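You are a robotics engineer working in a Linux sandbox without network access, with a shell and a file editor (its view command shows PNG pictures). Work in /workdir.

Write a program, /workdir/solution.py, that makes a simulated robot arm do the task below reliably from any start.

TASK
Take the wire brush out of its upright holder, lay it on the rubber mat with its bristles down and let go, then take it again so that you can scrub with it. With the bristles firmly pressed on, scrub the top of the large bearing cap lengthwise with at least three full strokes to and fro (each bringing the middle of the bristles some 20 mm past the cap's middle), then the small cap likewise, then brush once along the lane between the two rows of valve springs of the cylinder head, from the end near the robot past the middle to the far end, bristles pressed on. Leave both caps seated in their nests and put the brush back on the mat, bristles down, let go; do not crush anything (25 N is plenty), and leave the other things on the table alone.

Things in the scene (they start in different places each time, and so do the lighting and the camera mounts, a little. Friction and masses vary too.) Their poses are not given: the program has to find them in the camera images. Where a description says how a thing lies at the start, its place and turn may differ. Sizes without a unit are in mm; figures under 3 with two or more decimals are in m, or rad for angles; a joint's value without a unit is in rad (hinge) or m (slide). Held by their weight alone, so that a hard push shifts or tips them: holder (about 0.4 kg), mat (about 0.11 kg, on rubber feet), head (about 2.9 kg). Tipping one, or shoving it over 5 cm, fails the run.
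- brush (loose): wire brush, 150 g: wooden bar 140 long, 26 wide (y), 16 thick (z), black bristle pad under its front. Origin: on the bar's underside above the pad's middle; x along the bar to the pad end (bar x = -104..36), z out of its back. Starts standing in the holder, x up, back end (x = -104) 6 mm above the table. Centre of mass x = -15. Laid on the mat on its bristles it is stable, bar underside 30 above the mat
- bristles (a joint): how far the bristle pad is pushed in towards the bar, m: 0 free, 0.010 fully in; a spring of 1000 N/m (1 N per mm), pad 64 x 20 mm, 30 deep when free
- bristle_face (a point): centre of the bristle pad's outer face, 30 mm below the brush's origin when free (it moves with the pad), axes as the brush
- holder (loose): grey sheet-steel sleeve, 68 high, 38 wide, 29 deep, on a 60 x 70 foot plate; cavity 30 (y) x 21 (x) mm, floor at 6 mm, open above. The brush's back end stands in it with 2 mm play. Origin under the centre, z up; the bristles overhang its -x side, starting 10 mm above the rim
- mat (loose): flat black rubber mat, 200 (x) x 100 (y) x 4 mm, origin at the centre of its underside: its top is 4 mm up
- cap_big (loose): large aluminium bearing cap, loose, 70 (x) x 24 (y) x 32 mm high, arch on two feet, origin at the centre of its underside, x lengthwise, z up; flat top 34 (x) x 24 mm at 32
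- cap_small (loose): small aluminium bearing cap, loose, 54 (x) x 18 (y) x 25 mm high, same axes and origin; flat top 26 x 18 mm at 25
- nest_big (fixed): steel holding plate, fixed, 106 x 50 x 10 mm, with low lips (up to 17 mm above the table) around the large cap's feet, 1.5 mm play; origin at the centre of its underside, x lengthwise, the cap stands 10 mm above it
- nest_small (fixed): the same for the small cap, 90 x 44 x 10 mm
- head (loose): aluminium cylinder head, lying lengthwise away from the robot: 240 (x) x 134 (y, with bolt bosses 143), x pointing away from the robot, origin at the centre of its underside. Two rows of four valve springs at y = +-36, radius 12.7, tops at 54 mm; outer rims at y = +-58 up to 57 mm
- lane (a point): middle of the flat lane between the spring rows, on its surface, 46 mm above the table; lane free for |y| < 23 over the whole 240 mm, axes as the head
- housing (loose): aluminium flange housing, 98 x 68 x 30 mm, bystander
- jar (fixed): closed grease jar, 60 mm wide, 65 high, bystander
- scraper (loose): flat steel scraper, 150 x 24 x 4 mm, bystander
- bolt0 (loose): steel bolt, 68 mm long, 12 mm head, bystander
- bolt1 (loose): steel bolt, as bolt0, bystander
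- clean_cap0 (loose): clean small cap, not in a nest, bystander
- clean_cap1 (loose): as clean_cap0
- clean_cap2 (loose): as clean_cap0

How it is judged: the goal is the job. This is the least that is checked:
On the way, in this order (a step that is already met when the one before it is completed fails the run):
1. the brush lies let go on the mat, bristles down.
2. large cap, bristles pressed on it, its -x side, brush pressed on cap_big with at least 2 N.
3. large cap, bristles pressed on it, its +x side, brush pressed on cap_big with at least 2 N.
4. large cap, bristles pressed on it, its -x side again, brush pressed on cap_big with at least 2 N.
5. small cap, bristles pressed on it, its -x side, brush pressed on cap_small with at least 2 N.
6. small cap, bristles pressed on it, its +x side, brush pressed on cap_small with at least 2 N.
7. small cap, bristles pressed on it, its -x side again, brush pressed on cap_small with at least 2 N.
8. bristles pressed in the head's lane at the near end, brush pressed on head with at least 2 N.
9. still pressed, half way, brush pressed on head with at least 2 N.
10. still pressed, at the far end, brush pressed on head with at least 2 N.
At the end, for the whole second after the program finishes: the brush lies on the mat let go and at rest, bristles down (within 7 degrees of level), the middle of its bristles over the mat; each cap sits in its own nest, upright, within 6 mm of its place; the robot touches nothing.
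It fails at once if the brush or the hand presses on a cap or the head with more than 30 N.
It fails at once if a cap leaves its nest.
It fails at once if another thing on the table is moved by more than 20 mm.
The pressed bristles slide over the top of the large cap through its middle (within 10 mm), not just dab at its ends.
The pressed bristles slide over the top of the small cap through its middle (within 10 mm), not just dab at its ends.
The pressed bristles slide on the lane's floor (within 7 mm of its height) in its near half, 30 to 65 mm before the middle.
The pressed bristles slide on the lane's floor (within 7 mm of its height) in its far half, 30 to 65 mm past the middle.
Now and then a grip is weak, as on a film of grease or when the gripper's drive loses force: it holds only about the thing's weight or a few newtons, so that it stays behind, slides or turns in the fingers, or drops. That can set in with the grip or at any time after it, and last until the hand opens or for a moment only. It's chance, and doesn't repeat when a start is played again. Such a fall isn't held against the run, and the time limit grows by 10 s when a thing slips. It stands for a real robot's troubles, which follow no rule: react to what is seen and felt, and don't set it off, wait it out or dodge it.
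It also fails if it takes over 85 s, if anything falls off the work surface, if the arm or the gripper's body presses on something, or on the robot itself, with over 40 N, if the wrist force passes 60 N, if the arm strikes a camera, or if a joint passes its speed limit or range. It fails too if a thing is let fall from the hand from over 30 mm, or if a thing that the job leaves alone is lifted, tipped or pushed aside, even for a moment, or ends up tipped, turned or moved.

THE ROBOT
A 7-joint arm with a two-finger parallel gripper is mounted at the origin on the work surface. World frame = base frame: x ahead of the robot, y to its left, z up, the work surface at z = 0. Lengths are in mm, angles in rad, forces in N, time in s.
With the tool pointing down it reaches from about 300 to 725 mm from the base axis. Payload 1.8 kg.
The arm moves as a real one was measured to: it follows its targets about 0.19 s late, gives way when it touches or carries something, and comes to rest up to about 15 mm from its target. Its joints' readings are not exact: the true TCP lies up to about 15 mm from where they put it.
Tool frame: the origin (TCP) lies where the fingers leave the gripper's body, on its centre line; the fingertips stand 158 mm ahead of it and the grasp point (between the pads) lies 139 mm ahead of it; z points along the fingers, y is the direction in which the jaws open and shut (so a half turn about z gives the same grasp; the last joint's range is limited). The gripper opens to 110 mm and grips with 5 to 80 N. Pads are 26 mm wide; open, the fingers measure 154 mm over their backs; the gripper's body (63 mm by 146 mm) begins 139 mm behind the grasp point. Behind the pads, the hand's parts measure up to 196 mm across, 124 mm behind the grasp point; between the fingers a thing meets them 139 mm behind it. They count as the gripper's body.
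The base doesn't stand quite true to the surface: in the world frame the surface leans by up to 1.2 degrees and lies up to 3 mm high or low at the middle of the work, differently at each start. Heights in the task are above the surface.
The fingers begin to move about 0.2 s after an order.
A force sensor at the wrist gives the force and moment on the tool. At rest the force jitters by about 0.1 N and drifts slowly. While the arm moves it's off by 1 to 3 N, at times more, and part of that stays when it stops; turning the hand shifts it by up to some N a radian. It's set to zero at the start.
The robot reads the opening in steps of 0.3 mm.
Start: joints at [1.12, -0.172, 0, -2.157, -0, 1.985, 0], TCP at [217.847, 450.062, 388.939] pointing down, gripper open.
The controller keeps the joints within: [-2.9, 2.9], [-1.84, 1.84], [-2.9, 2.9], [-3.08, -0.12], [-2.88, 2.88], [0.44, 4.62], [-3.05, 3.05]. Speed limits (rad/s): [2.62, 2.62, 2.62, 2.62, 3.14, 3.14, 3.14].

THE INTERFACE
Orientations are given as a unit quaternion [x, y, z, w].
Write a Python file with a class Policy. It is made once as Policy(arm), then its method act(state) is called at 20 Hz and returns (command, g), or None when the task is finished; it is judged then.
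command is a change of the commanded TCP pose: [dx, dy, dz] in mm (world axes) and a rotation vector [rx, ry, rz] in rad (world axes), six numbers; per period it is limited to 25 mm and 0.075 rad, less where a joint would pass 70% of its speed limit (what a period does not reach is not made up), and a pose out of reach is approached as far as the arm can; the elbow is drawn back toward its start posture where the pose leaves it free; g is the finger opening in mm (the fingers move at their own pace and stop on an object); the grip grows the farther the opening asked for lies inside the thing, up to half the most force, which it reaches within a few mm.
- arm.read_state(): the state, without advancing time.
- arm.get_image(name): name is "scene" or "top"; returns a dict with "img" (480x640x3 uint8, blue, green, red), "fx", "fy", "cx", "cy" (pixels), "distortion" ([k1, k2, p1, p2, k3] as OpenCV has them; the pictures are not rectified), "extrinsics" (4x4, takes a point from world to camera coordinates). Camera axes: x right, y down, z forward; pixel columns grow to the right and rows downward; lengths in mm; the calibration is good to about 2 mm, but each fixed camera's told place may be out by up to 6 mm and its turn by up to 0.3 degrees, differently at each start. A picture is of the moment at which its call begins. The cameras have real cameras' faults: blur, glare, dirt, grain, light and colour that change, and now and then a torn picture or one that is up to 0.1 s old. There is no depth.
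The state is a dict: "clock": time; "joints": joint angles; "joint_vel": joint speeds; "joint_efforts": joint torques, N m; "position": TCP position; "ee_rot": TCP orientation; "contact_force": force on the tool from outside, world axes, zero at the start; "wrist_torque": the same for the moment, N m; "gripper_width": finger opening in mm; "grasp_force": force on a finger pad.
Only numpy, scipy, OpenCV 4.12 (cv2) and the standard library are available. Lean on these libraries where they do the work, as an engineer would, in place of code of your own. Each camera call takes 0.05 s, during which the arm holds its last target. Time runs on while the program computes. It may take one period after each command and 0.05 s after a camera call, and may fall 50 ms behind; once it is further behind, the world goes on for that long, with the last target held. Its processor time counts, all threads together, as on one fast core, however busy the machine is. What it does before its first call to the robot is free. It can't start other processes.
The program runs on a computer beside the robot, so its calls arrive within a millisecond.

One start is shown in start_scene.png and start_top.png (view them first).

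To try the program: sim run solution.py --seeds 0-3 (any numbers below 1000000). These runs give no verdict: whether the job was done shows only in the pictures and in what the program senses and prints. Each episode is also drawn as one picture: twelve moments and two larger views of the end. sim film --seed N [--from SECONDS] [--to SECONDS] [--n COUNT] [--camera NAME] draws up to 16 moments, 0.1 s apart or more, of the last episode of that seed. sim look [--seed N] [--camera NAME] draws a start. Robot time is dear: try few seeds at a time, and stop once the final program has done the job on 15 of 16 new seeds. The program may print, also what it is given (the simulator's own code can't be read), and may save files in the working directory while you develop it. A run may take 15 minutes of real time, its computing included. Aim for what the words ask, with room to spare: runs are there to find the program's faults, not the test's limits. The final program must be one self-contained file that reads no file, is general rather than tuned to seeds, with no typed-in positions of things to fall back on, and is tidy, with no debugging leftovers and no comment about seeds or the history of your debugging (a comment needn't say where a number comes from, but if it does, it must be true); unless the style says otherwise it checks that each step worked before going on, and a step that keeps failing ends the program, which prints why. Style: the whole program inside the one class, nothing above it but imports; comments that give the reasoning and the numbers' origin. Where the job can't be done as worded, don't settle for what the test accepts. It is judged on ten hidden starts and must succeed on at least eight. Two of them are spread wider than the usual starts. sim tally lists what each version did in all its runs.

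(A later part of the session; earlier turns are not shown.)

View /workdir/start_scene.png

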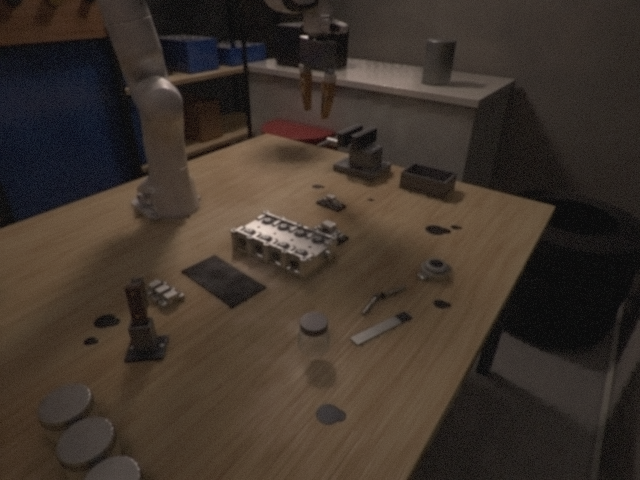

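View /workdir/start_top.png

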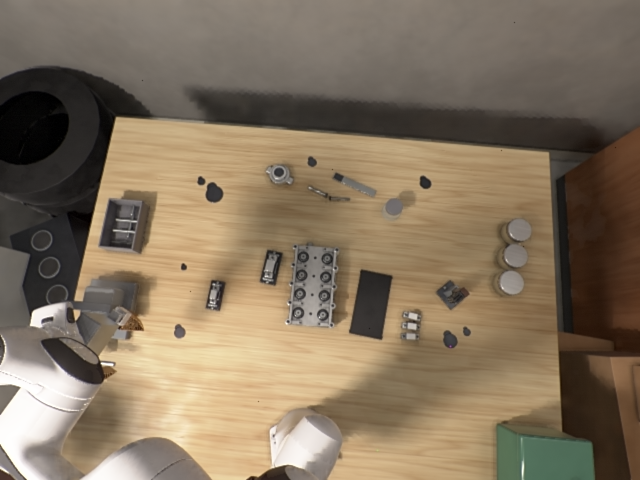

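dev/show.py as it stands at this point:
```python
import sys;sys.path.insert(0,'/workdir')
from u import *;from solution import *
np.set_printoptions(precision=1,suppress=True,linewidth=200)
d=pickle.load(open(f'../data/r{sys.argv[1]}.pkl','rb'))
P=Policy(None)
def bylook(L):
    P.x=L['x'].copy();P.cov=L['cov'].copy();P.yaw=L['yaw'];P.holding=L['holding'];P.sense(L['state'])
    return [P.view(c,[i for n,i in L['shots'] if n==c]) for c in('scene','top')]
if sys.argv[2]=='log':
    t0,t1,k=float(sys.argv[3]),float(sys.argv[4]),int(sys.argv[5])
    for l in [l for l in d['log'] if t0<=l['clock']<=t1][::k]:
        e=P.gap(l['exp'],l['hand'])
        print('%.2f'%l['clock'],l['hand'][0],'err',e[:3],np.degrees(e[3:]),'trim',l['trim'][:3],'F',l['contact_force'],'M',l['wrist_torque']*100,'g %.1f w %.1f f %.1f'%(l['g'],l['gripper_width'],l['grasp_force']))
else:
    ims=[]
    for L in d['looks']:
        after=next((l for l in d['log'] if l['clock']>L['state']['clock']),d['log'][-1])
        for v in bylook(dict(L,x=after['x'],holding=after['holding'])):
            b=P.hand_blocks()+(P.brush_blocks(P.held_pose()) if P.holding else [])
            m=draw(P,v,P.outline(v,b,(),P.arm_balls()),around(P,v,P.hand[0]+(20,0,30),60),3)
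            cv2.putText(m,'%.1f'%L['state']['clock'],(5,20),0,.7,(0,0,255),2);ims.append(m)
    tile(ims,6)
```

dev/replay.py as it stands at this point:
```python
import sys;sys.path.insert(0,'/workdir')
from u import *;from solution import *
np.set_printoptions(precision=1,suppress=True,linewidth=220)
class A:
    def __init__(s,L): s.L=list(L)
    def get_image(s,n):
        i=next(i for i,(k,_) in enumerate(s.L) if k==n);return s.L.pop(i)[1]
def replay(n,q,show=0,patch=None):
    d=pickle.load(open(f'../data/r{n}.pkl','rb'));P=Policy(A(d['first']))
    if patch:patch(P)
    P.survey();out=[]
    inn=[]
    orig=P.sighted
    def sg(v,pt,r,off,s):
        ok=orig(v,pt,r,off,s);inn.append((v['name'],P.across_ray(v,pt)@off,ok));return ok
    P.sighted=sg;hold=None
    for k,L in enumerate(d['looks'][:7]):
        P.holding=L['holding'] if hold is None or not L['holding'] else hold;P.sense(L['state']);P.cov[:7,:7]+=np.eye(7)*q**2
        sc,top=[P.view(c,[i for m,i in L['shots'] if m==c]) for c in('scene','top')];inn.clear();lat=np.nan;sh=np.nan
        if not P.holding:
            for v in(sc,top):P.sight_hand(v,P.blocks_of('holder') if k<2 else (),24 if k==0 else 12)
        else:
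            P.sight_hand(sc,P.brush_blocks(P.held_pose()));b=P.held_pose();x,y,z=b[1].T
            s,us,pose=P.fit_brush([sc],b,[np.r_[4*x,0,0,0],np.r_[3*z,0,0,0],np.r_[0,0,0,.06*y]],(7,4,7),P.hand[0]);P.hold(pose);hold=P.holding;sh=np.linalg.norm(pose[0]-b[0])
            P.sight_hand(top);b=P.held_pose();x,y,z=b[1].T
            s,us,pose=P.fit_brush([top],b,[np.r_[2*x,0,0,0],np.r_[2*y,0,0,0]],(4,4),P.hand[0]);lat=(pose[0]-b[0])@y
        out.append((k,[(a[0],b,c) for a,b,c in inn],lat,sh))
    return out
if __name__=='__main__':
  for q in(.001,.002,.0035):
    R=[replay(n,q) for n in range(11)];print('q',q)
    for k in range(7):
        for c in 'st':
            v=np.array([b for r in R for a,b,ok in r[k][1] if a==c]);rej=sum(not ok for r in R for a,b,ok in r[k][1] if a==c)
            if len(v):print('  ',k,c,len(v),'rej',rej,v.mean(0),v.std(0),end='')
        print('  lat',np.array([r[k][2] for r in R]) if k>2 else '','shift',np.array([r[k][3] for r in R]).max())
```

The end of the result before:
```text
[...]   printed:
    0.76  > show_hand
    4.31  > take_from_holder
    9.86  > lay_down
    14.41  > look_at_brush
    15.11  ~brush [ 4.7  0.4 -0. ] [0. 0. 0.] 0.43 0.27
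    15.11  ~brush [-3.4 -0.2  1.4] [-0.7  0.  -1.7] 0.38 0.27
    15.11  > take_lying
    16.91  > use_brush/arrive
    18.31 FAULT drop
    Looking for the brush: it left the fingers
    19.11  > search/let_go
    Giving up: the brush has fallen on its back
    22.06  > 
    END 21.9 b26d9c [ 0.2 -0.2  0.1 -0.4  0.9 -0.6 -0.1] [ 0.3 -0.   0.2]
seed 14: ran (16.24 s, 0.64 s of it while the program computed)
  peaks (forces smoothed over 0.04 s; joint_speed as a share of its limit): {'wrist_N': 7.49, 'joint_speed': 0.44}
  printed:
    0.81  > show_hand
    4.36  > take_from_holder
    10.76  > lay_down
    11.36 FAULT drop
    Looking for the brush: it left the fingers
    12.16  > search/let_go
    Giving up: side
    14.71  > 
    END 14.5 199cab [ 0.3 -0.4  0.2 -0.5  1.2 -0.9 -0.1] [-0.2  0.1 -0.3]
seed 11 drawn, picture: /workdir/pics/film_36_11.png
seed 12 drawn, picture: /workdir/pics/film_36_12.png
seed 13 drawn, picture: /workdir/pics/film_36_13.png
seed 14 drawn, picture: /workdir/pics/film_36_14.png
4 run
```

```bash
cd /workdir/dev; python3 show.py 13 log 17.8 19.4 1;  python3 show.py 14 log 11 12.4 1; grep -A80 'seed 11:' out.txt | grep '~hand'
```

View /workdir/pics/film_36_11.png

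View /workdir/pics/film_36_13.png

View /workdir/pics/film_36_14.png

```text
17.81 [ 542.4 -104.1  129.5] err [ 0.3 -2.1  4.9] [-0.   0.2  0. ] trim [-0.5 -0.5  3. ] F [-0.2 -0.2 -0.9] M [-13.1  67.5  -3.5] g 23.5 w 23.9 f 20.3
17.86 [ 542.2 -102.2  130.9] err [ 0.1 -3.2  5.6] [-0.1  0.2  0. ] trim [-0.5 -0.4  2.8] F [ 0.7 -0.8  0.2] M [-23.   38.3  -8.4] g 23.5 w 23.9 f 20.3
17.91 [541.9 -99.3 130.7] err [-0.3 -4.6  5.2] [-0.2  0.2 -0. ] trim [-0.5 -0.2  2.6] F [-0.2 -0.6 -0.5] M [-16.9  66.4  -5.6] g 23.5 w 23.9 f 20.3
17.96 [541.7 -95.  129.5] err [-0.6 -6.1  4. ] [-0.3  0.2 -0.1] trim [-0.5  0.   2.5] F [ 0.1 -1.  -1.1] M [-20.4  68.5  -6.2] g 23.5 w 23.9 f 20.3
18.01 [541.3 -89.1 127.9] err [-1.  -7.5  2.4] [-0.4  0.2 -0.1] trim [-0.5  0.2  2.4] F [ 0.3 -0.7 -1.3] M [-20.8  71.   -6.8] g 23.5 w 23.9 f 20.3
18.06 [541.  -81.4 126.3] err [-1.5 -8.6  0.9] [-0.5  0.2 -0.2] trim [-0.4  0.4  2.4] F [ 0.8 -1.2 -1.1] M [-20.5  73.9  -6.8] g 23.5 w 23.9 f 20.3
18.11 [540.9 -71.7 125.1] err [-1.8 -9.5 -0.4] [-0.6  0.3 -0.2] trim [-0.4  0.6  2.4] F [ 1.  -0.4 -2.4] M [-19.9  74.4  -6.1] g 23.5 w 23.9 f 20.3
18.16 [540.9 -60.2 124.2] err [ -2.  -10.1  -1.3] [-0.6  0.3 -0.2] trim [-0.4  0.8  2.4] F [ 1.4 -1.5 -1.9] M [-18.5  75.   -5.7] g 23.5 w 23.9 f 20.3
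18.21 [541.1 -47.  123.7] err [ -2.  -10.5  -1.7] [-0.6  0.3 -0.2] trim [-0.3  0.9  2.4] F [ 0.3 -1.1 -2.9] M [-17.3  75.5  -6.4] g 23.5 w 23.9 f 20.3
18.26 [541.4 -32.2 123.6] err [ -1.9 -10.8  -1.8] [-0.7  0.3 -0.2] trim [-0.3  1.1  2.4] F [ 1.2 -0.7 -2.9] M [-15.4  74.7  -5.8] g 23.5 w 23.9 f 20.3
18.31 [541.9 -15.9 123.8] err [ -1.7 -11.1  -1.6] [-0.7  0.3 -0.2] trim [-0.3  1.2  2.5] F [ 0.1  0.1 -2.5] M [-13.   76.8  -6.2] g 23.5 w 23.9 f 20.3
18.36 [542.3   1.6 124.2] err [ -1.5 -11.4  -1.3] [-0.8  0.3 -0.2] trim [-0.3  1.3  2.5] F [ 0.5  1.5 -1.9] M [-10.7  78.1  -4.1] g 23.5 w 23.9 f 20.3
18.41 [542.8  20.3 124.6] err [ -1.3 -11.6  -0.8] [-0.8  0.3 -0.2] trim [-0.2  1.5  2.5] F [ 1.8  1.9 -1.6] M [-8.5 79.2 -4.1] g 23.5 w 23.9 f 20.3
18.46 [543.2  39.8 125.2] err [ -1.2 -12.   -0.3] [-0.9  0.2 -0.2] trim [-0.2  1.6  2.5] F [ 1.9  1.4 -3. ] M [-3.7 75.6 -1.7] g 23.5 w 23.9 f 20.3
18.51 [543.1  59.9 126. ] err [ -1.6 -12.7   0.5] [-1.   0.2 -0.2] trim [-0.2  1.7  2.5] F [ 1.4 -0.7 -2.6] M [ 0.2 73.4 -2.4] g 23.5 w 23.9 f 20.3
18.56 [542.6  80.2 126.8] err [ -2.4 -13.7   1.3] [-1.1  0.  -0.2] trim [-0.2  1.9  2.5] F [ 0.4 -1.  -1.9] M [ 1.4 83.2 -2.2] g 23.5 w 26.1 f 0.4
18.61 [542.5 100.8 127.5] err [ -2.9 -14.9   2.1] [-1.2 -0.1 -0.2] trim [-0.2  2.   2.5] F [ 0.5 -0.1 -1.3] M [ 0.3 81.1 -2.4] g 23.5 w 26.7 f 0.0
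18.66 [543.4 121.8 128.5] err [ -2.3 -15.9   3.1] [-1.3 -0.2 -0.3] trim [-0.1  2.2  2.4] F [ 1.4 -0.6 -0.9] M [ 1.2 80.6 -1.7] g 23.5 w 26.9 f 0.0
18.71 [545.2 143.2 129.7] err [ -0.9 -16.6   4.2] [-1.3 -0.4 -0.3] trim [-0.1  2.3  2.4] F [-0.   1.  -1.7] M [ 0.6 81.  -2.7] g 23.5 w 26.9 f 0.0
18.76 [547.5 165.1 130.9] err [  1.  -16.6   5.5] [-1.2 -0.6 -0.3] trim [-0.1  2.5  2.3] F [0.5 1.1 0.4] M [ 1.3 77.9 -1.7] g 23.5 w 26.9 f 0.0
18.81 [549.8 187.4 131.9] err [  3.1 -15.8   6.4] [-0.9 -0.8 -0.2] trim [-0.2  2.7  2.2] F [1.3 0.4 1.8] M [ 8.1 66.3  0.9] g 23.5 w 26.9 f 0.0
18.86 [550.7 209.1 132. ] err [  3.6 -15.    6.5] [-0.6 -0.7 -0.3] trim [-0.2  2.9  2.2] F [ 1.3  0.  -0.5] M [ 5.5 81.6  0.3] g 23.5 w 26.9 f 0.0
18.91 [551.2 230.  131.8] err [  3.8 -14.4   6.4] [-0.5 -0.4 -0.3] trim [-0.3  3.1  2.1] F [ 0.2 -0.1 -0.2] M [ 5.1 82.6  1.2] g 23.5 w 26.9 f 0.0
18.96 [551.9 250.3 131.8] err [  4.2 -13.4   6.4] [-0.4 -0.2 -0.3] trim [-0.3  3.3  2. ] F [ 0.5 -0.4 -1.5] M [ 5.5 81.2  1. ] g 23.5 w 24.8 f 0.0
19.01 [552.6 270.  131.9] err [  4.6 -12.1   6.4] [-0.3 -0.  -0.3] trim [-0.4  3.5  1.9] F [ 0.6  0.7 -0.6] M [ 5.6 77.9  1.5] g 23.5 w 23.9 f 0.0
19.06 [553.  288.8 131.9] err [  4.8 -10.3   6.4] [-0.2  0.1 -0.3] trim [-0.5  3.7  1.7] F [ 1.   1.8 -0.2] M [ 7.8 79.7  2.2] g 23.5 w 23.7 f 0.0
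19.11 [553.2 306.5 131.7] err [ 4.7 -8.4  6.2] [-0.1  0.1 -0.2] trim [-0.6  3.9  1.6] F [0.8 2.7 0.4] M [11.5 82.   4.1] g 62.0 w 23.7 f 0.0
19.16 [553.2 322.6 131.4] err [ 4.5 -6.6  5.9] [-0.1  0.2 -0.2] trim [-0.8  4.1  1.4] F [-0.4  2.9  0.2] M [12.7 83.6  4.3] g 62.0 w 23.4 f 0.0
19.21 [553.1 337.  130.9] err [ 4.2 -4.9  5.5] [-0.   0.2 -0.2] trim [-0.9  4.3  1.2] F [1.  2.3 1.2] M [15.  81.8  5.9] g 62.0 w 23.4 f 0.0
19.26 [552.8 349.5 130. ] err [ 3.6 -2.9  4.5] [-0.   0.2 -0.3] trim [-1.1  4.5  0.9] F [0.7 2.2 0.9] M [18.4 82.8  7.4] g 62.0 w 23.4 f 0.0
19.31 [552.2 359.5 128.7] err [ 2.7 -0.2  2.9] [-0.1  0.3 -0.3] trim [-1.3  4.5  0.7] F [0.4 2.7 1.7] M [25.8 85.2 10.3] g 62.0 w 23.4 f 0.0
19.36 [551.5 366.5 127.4] err [1.8 3.3 1.2] [-0.1  0.2 -0.2] trim [-1.4  4.3  0.7] F [0.6 4.  0.3] M [34.8 86.2 14. ] g 62.0 w 32.6 f 0.0
11.01 [ 504.3 -274.4  218.6] err [ 1.5 -2.6  0.7] [-0.1 -0.1  0.2] trim [ 0.2 -1.3  3.8] F [ 0.9  0.1 -1.4] M [ 17.7 -41.9   2.2] g 23.5 w 24.2 f 26.8
11.06 [ 503.9 -273.2  217.5] err [ 1.6 -3.9 -0.3] [-0.1 -0.   0.3] trim [ 0.1 -1.2  3.8] F [ 0.8 -0.5 -1.2] M [ 15.9 -41.9   2.4] g 23.5 w 24.2 f 26.8
11.11 [ 503.3 -270.8  216.6] err [ 1.7 -5.  -1. ] [-0.1  0.1  0.4] trim [ 0.1 -1.1  3.8] F [ 1.  -0.8 -1.3] M [ 14.5 -40.8   3.2] g 23.5 w 24.2 f 26.8
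11.16 [ 502.5 -267.3  215.9] err [ 1.7 -6.  -1.4] [-0.   0.2  0.5] trim [ 0.  -0.9  3.8] F [ 0.2 -1.3 -1.3] M [ 11.6 -37.7   3.7] g 23.5 w 24.2 f 26.8
11.21 [ 501.5 -262.4  215.5] err [ 1.8 -6.8 -1.5] [-0.   0.3  0.6] trim [-0.  -0.8  3.9] F [ 0.7 -1.1 -2.3] M [  7.3 -33.1   2.6] g 23.5 w 24.2 f 26.8
11.26 [ 500.4 -256.1  215.3] err [ 2.  -7.3 -1.3] [-0.1  0.3  0.7] trim [-0.  -0.7  3.9] F [ 0.7 -1.1 -2. ] M [  5.8 -29.4   2.7] g 23.5 w 24.2 f 26.8
11.31 [ 499.2 -248.4  215.3] err [ 2.2 -7.3 -0.8] [-0.1  0.4  0.8] trim [-0.1 -0.6  3.9] F [ 1.2 -1.5 -0.9] M [  7.4 -24.2   2.3] g 23.5 w 24.2 f 26.8
11.36 [ 497.9 -239.4  215.4] err [ 2.6 -7.  -0.2] [-0.2  0.5  0.9] trim [-0.1 -0.5  3.9] F [ 0.9 -0.9 -0.1] M [  8.9 -18.7   1.8] g 23.5 w 24.2 f 26.8
11.41 [ 496.4 -229.4  215.5] err [ 2.9 -6.7  0.5] [-0.2  0.5  0.9] trim [-0.1 -0.4  3.9] F [ 0.2  0.2 -0.8] M [  9.4 -13.8   0.8] g 23.5 w 24.2 f 26.8
11.46 [ 494.7 -218.7  215.6] err [ 3.1 -6.3  1.2] [-0.2  0.5  1. ] trim [-0.2 -0.4  3.9] F [ 0.  -0.1 -1.3] M [11.1 -6.6  1.4] g 23.5 w 24.2 f 26.8
11.51 [ 492.7 -207.6  215.6] err [ 3.1 -6.1  1.9] [-0.3  0.5  1. ] trim [-0.2 -0.3  3.9] F [-0.7 -0.3 -1.1] M [11.3  2.   0.9] g 23.5 w 24.2 f 26.8
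11.56 [ 490.4 -196.2  215.6] err [ 3.  -6.   2.5] [-0.3  0.4  1. ] trim [-0.2 -0.3  3.8] F [-0.  -0.4 -1.6] M [ 9.4 10.9  0.7] g 23.5 w 24.2 f 26.8
11.61 [ 488.  -184.5  215.3] err [ 2.8 -5.9  2.9] [-0.3  0.4  1. ] trim [-0.2 -0.2  3.8] F [ 0.5  0.9 -0.8] M [10.  21.9  0.2] g 23.5 w 26.1 f 0.6
11.66 [ 485.8 -172.6  215.2] err [ 2.7 -5.7  3.5] [-0.4  0.3  1. ] trim [-0.3 -0.1  3.8] F [0.  0.9 0.6] M [10.  27.5  0.1] g 23.5 w 26.7 f 0.0
11.71 [ 483.7 -160.6  215.3] err [ 2.8 -5.2  4.3] [-0.4  0.2  0.9] trim [-0.3 -0.1  3.7] F [ 0.6 -0.   0.5] M [ 7.3 34.5 -0.1] g 23.5 w 26.9 f 0.0
11.76 [ 481.8 -148.4  215.4] err [ 3.  -4.3  5. ] [-0.5  0.   0.9] trim [-0.3 -0.   3.7] F [ 0.  -0.4  0.8] M [ 9.2 41.  -0.2] g 23.5 w 26.9 f 0.0
11.81 [ 479.9 -136.2  215.2] err [ 3.2 -3.   5.5] [-0.5 -0.1  0.8] trim [-0.4  0.   3.6] F [1.  0.2 0.5] M [12.9 48.   0.7] g 23.5 w 26.9 f 0.0
11.86 [ 478.  -124.4  214.8] err [ 3.2 -1.4  5.6] [-0.5 -0.2  0.8] trim [-0.4  0.   3.5] F [ 0.1  1.6 -0.5] M [17.2 53.8  0.9] g 23.5 w 26.9 f 0.0
11.91 [ 476.1 -113.4  214.1] err [3.1 0.  5.5] [-0.5 -0.3  0.7] trim [-0.5  0.   3.4] F [-0.4  1.7 -0.3] M [20.9 59.6  1.7] g 23.5 w 26.9 f 0.0
11.96 [ 474.1 -103.5  213.1] err [2.7 1.3 5.1] [-0.5 -0.4  0.6] trim [-0.6  0.   3.3] F [0.2 1.3 0.1] M [22.9 66.3  2.2] g 23.5 w 26.9 f 0.0
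12.01 [472.2 -95.  212.1] err [2.3 2.1 4.5] [-0.5 -0.5  0.5] trim [-0.6 -0.1  3.1] F [-0.8  1.   0.9] M [25.4 71.2  3.3] g 23.5 w 24.8 f 0.0
12.06 [470.4 -87.9 211. ] err [1.7 2.6 3.9] [-0.5 -0.5  0.3] trim [-0.7 -0.2  3. ] F [-1.   1.1 -0.6] M [25.6 76.4  3.6] g 23.5 w 23.9 f 0.0
12.11 [468.7 -82.2 210.1] err [1.  2.7 3.3] [-0.4 -0.6  0.2] trim [-0.7 -0.3  2.8] F [-0.8  0.9 -0.2] M [26.2 79.3  3.5] g 23.5 w 23.7 f 0.0
12.16 [467.2 -77.9 209.1] err [0.4 2.4 3.2] [-0.4 -0.6  0.1] trim [-0.8 -0.4  2.7] F [-0.8  1.5 -0.2] M [24.9 81.2  2.9] g 62.0 w 23.7 f 0.0
12.21 [466.  -74.9 207.8] err [-0.2  2.   3.7] [-0.3 -0.6 -0.1] trim [-0.7 -0.5  2.5] F [-0.2  1.1 -0. ] M [24.  81.9  2.4] g 62.0 w 23.4 f 0.0
12.26 [465.  -72.9 205.6] err [-0.8  1.6  4.5] [-0.2 -0.6 -0.2] trim [-0.7 -0.6  2.3] F [-0.5  1.7  0.9] M [22.5 79.1  1.7] g 62.0 w 23.4 f 0.0
12.31 [464.  -71.9 201.9] err [-1.5  1.3  4.9] [-0.1 -0.5 -0.3] trim [-0.6 -0.6  2. ] F [-0.3  1.3  1. ] M [23.5 81.5  1.9] g 62.0 w 23.4 f 0.0
12.36 [463.3 -71.8 196.8] err [-2.2  0.8  4.5] [-0.1 -0.4 -0.3] trim [-0.5 -0.7  1.8] F [-0.4  1.2  0.8] M [20.8 84.8  1.3] g 62.0 w 23.4 f 0.0
    5.28  ~hand scene 87 [-7.3 -4.3] 0.42 0.15
    5.28  ~hand top 57 [-2.   5.7] 0.24 0.09
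    8.08  ~hand scene 78 [-1. -1.] 0.46 0.20
    8.08  ~hand top 33 [-2.  -1.3] 0.08 0.05
    16.68  ~hand scene 83 [-1.3 -1.3] 0.49 0.22
    16.68  ~hand top 30 [-0.3 -2. ] 0.09 0.07
    17.08  ~hand scene 83 [-1.   0.7] 0.48 0.21
    17.08  ~hand top 29 [-0.3 -2. ] 0.10 0.07
    21.72  ~hand scene 80 [-5.7  2.7] 0.34 0.19
    21.72  ~hand top 25 [ 0.7 -0.3] 0.25 0.11
    29.72  ~hand scene 67 [-2.3  3.6] 0.35 0.20
    29.72  ~hand top 16 [-3.6  1.7] 0.40 0.14
    35.27  ~hand scene 69 [-0.3 -0.7] 0.36 0.22
    40.77  ~hand scene 71 [-1.3 -1. ] 0.36 0.21
    40.77  ~hand top 53 [-0.3  2.6] 0.35 0.14
    48.97  ~hand scene 73 [-0.7 -1.3] 0.39 0.23
    48.97  ~hand top 45 [0.7 1.7] 0.26 0.12
    59.47  ~hand scene 73 [-2.3 -2. ] 0.36 0.20
    59.47  ~hand top 74 [ 1.7 -4. ] 0.28 0.12
    68.07  ~hand scene 83 [-1.7  0.7] 0.45 0.24
    68.07  ~hand top 77 [-0.   0.7] 0.15 0.09
    72.27  ~hand scene 84 [-0.7  0. ] 0.45 0.21
    72.27  ~hand top 58 [-0.7  2.6] 0.22 0.14
    72.97  ~hand scene 82 [-1. -0.] 0.44 0.21
    72.97  ~hand top 58 [0.7 0.3] 0.20 0.14
```

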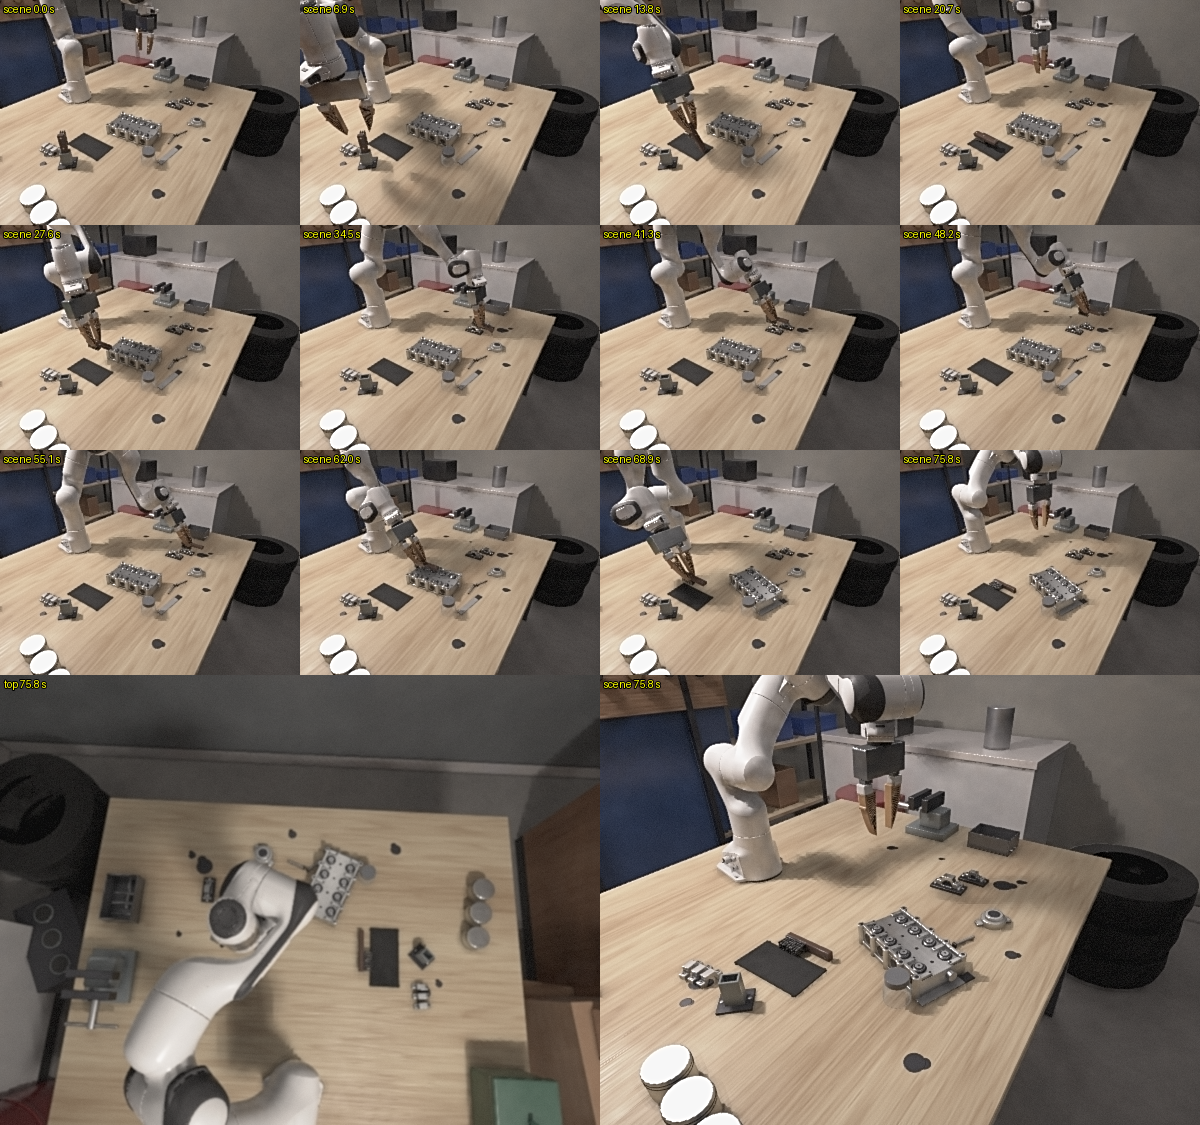

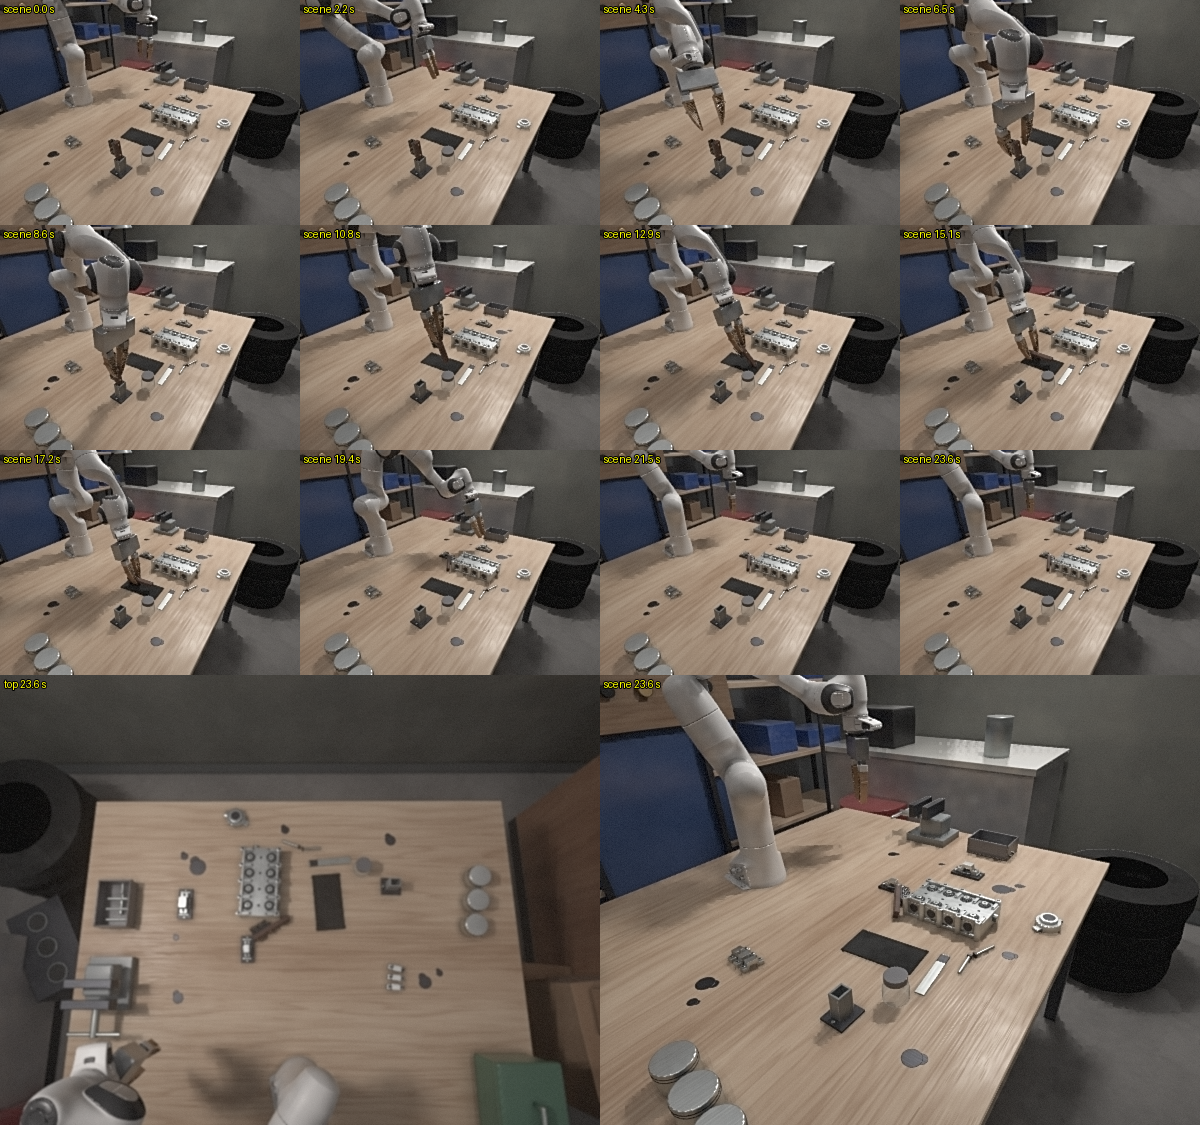

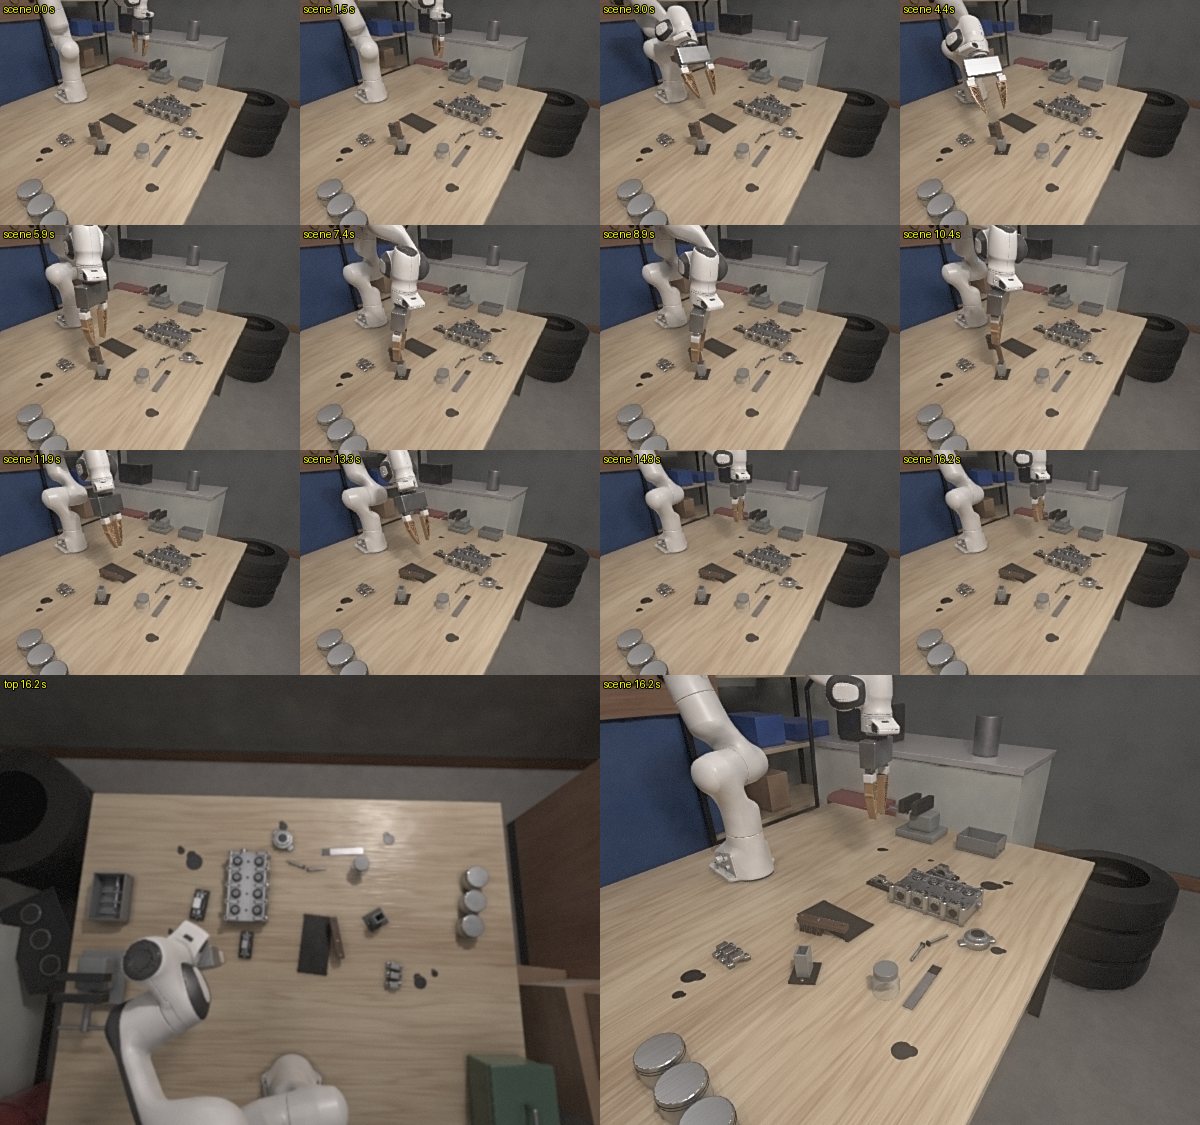

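```bash
cd /workdir/dev; cat > srch.py <<'E'
from replay import *
np.set_printoptions(precision=2)
ims=[]
for a in sys.argv[1:]:
    n,k=map(int,a.split(','))
    d=pickle.load(open(f'../data/r{n}.pkl','rb'));P=Policy(A(d['first']));P.survey();L=d['looks'][k]
    P.x=L['x'].copy();P.sense(L['state']);scene,top=[P.view(c,[i for m,i in L['shots'] if m==c]) for c in('scene','top')]
    here=[l for l in d['log'] if 'search' in l['phase']][0]['hand'][0]
    fits=[];ch=P.changes(top,here);print(np.array(ch))
    for x,y,yaw in ch:
        for height,heading,(lying,mirror) in itertools.product(P.supports(np.array([x,y,0])),(yaw,yaw+np.pi),(("bristles",1),("tipped",1),("side",1),("side",-1),("back",1))):
            p,R=P.resting(lying,x,y,heading,height,mirror);mid=p+R@(-34,0,8);ray=np.array([x,y,20])-top['eye'];p=p+top['eye']+ray*(mid[2]-top['eye'][2])/ray[2]-mid
            s,_,pose=P.fit_resting([scene,top],(p,R),(3,4,2));fits.append((s,lying,height,round(heading,2),pose))
    fits.sort(key=lambda f:-f[0])
    for f in fits[:6]:print(f[:4],f[4][0])
    for f in fits[:3]:
        for v in(scene,top):ims.append(draw(P,v,P.outline(v,P.brush_blocks(f[4])),around(P,v,np.array([*ch[0][:2],20]),42),4))
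tile(ims,6)
E
python3 srch.py 14,-1 13,-1
```

View /workdir/dev/a.png

```text
[[ 410.24 -125.94    0.13]
 [ 449.24 -131.94    3.01]]
(np.float32(0.28634125), 'side', 4, np.float64(0.13)) [ 382.19 -134.93   17.31]
(np.float32(0.2822983), 'back', 0, np.float64(3.01)) [ 476.92 -132.82   16.37]
(np.float32(0.28142813), 'side', 0, np.float64(6.15)) [ 407.17 -134.93   13.37]
(np.float32(0.27963516), 'side', 4, np.float64(3.27)) [ 449.34 -121.42   17.31]
(np.float32(0.26926613), 'tipped', 0, np.float64(3.01)) [ 473.94 -133.09   40.37]
(np.float32(0.26564503), 'bristles', 0, np.float64(6.15)) [ 408.34 -129.07   30.37]
[[478.17  84.52   2.23]
 [271.17 576.52   1.44]]
(np.float32(0.3424536), 'back', 0, np.float64(2.23)) [498.88  61.38  16.63]
(np.float32(0.3211224), 'bristles', 0, np.float64(2.23)) [503.57  52.81  30.63]
(np.float32(0.31923598), 'back', 0, np.float64(5.37)) [462.02 119.73  16.63]
(np.float32(0.31073797), 'side', 0, np.float64(5.37)) [470.13 124.48  13.63]
(np.float32(0.2927663), 'tipped', 0, np.float64(5.37)) [460.19 116.81  40.63]
(np.float32(0.29128367), 'bristles', 0, np.float64(5.37)) [466.25 107.31  30.63]
```

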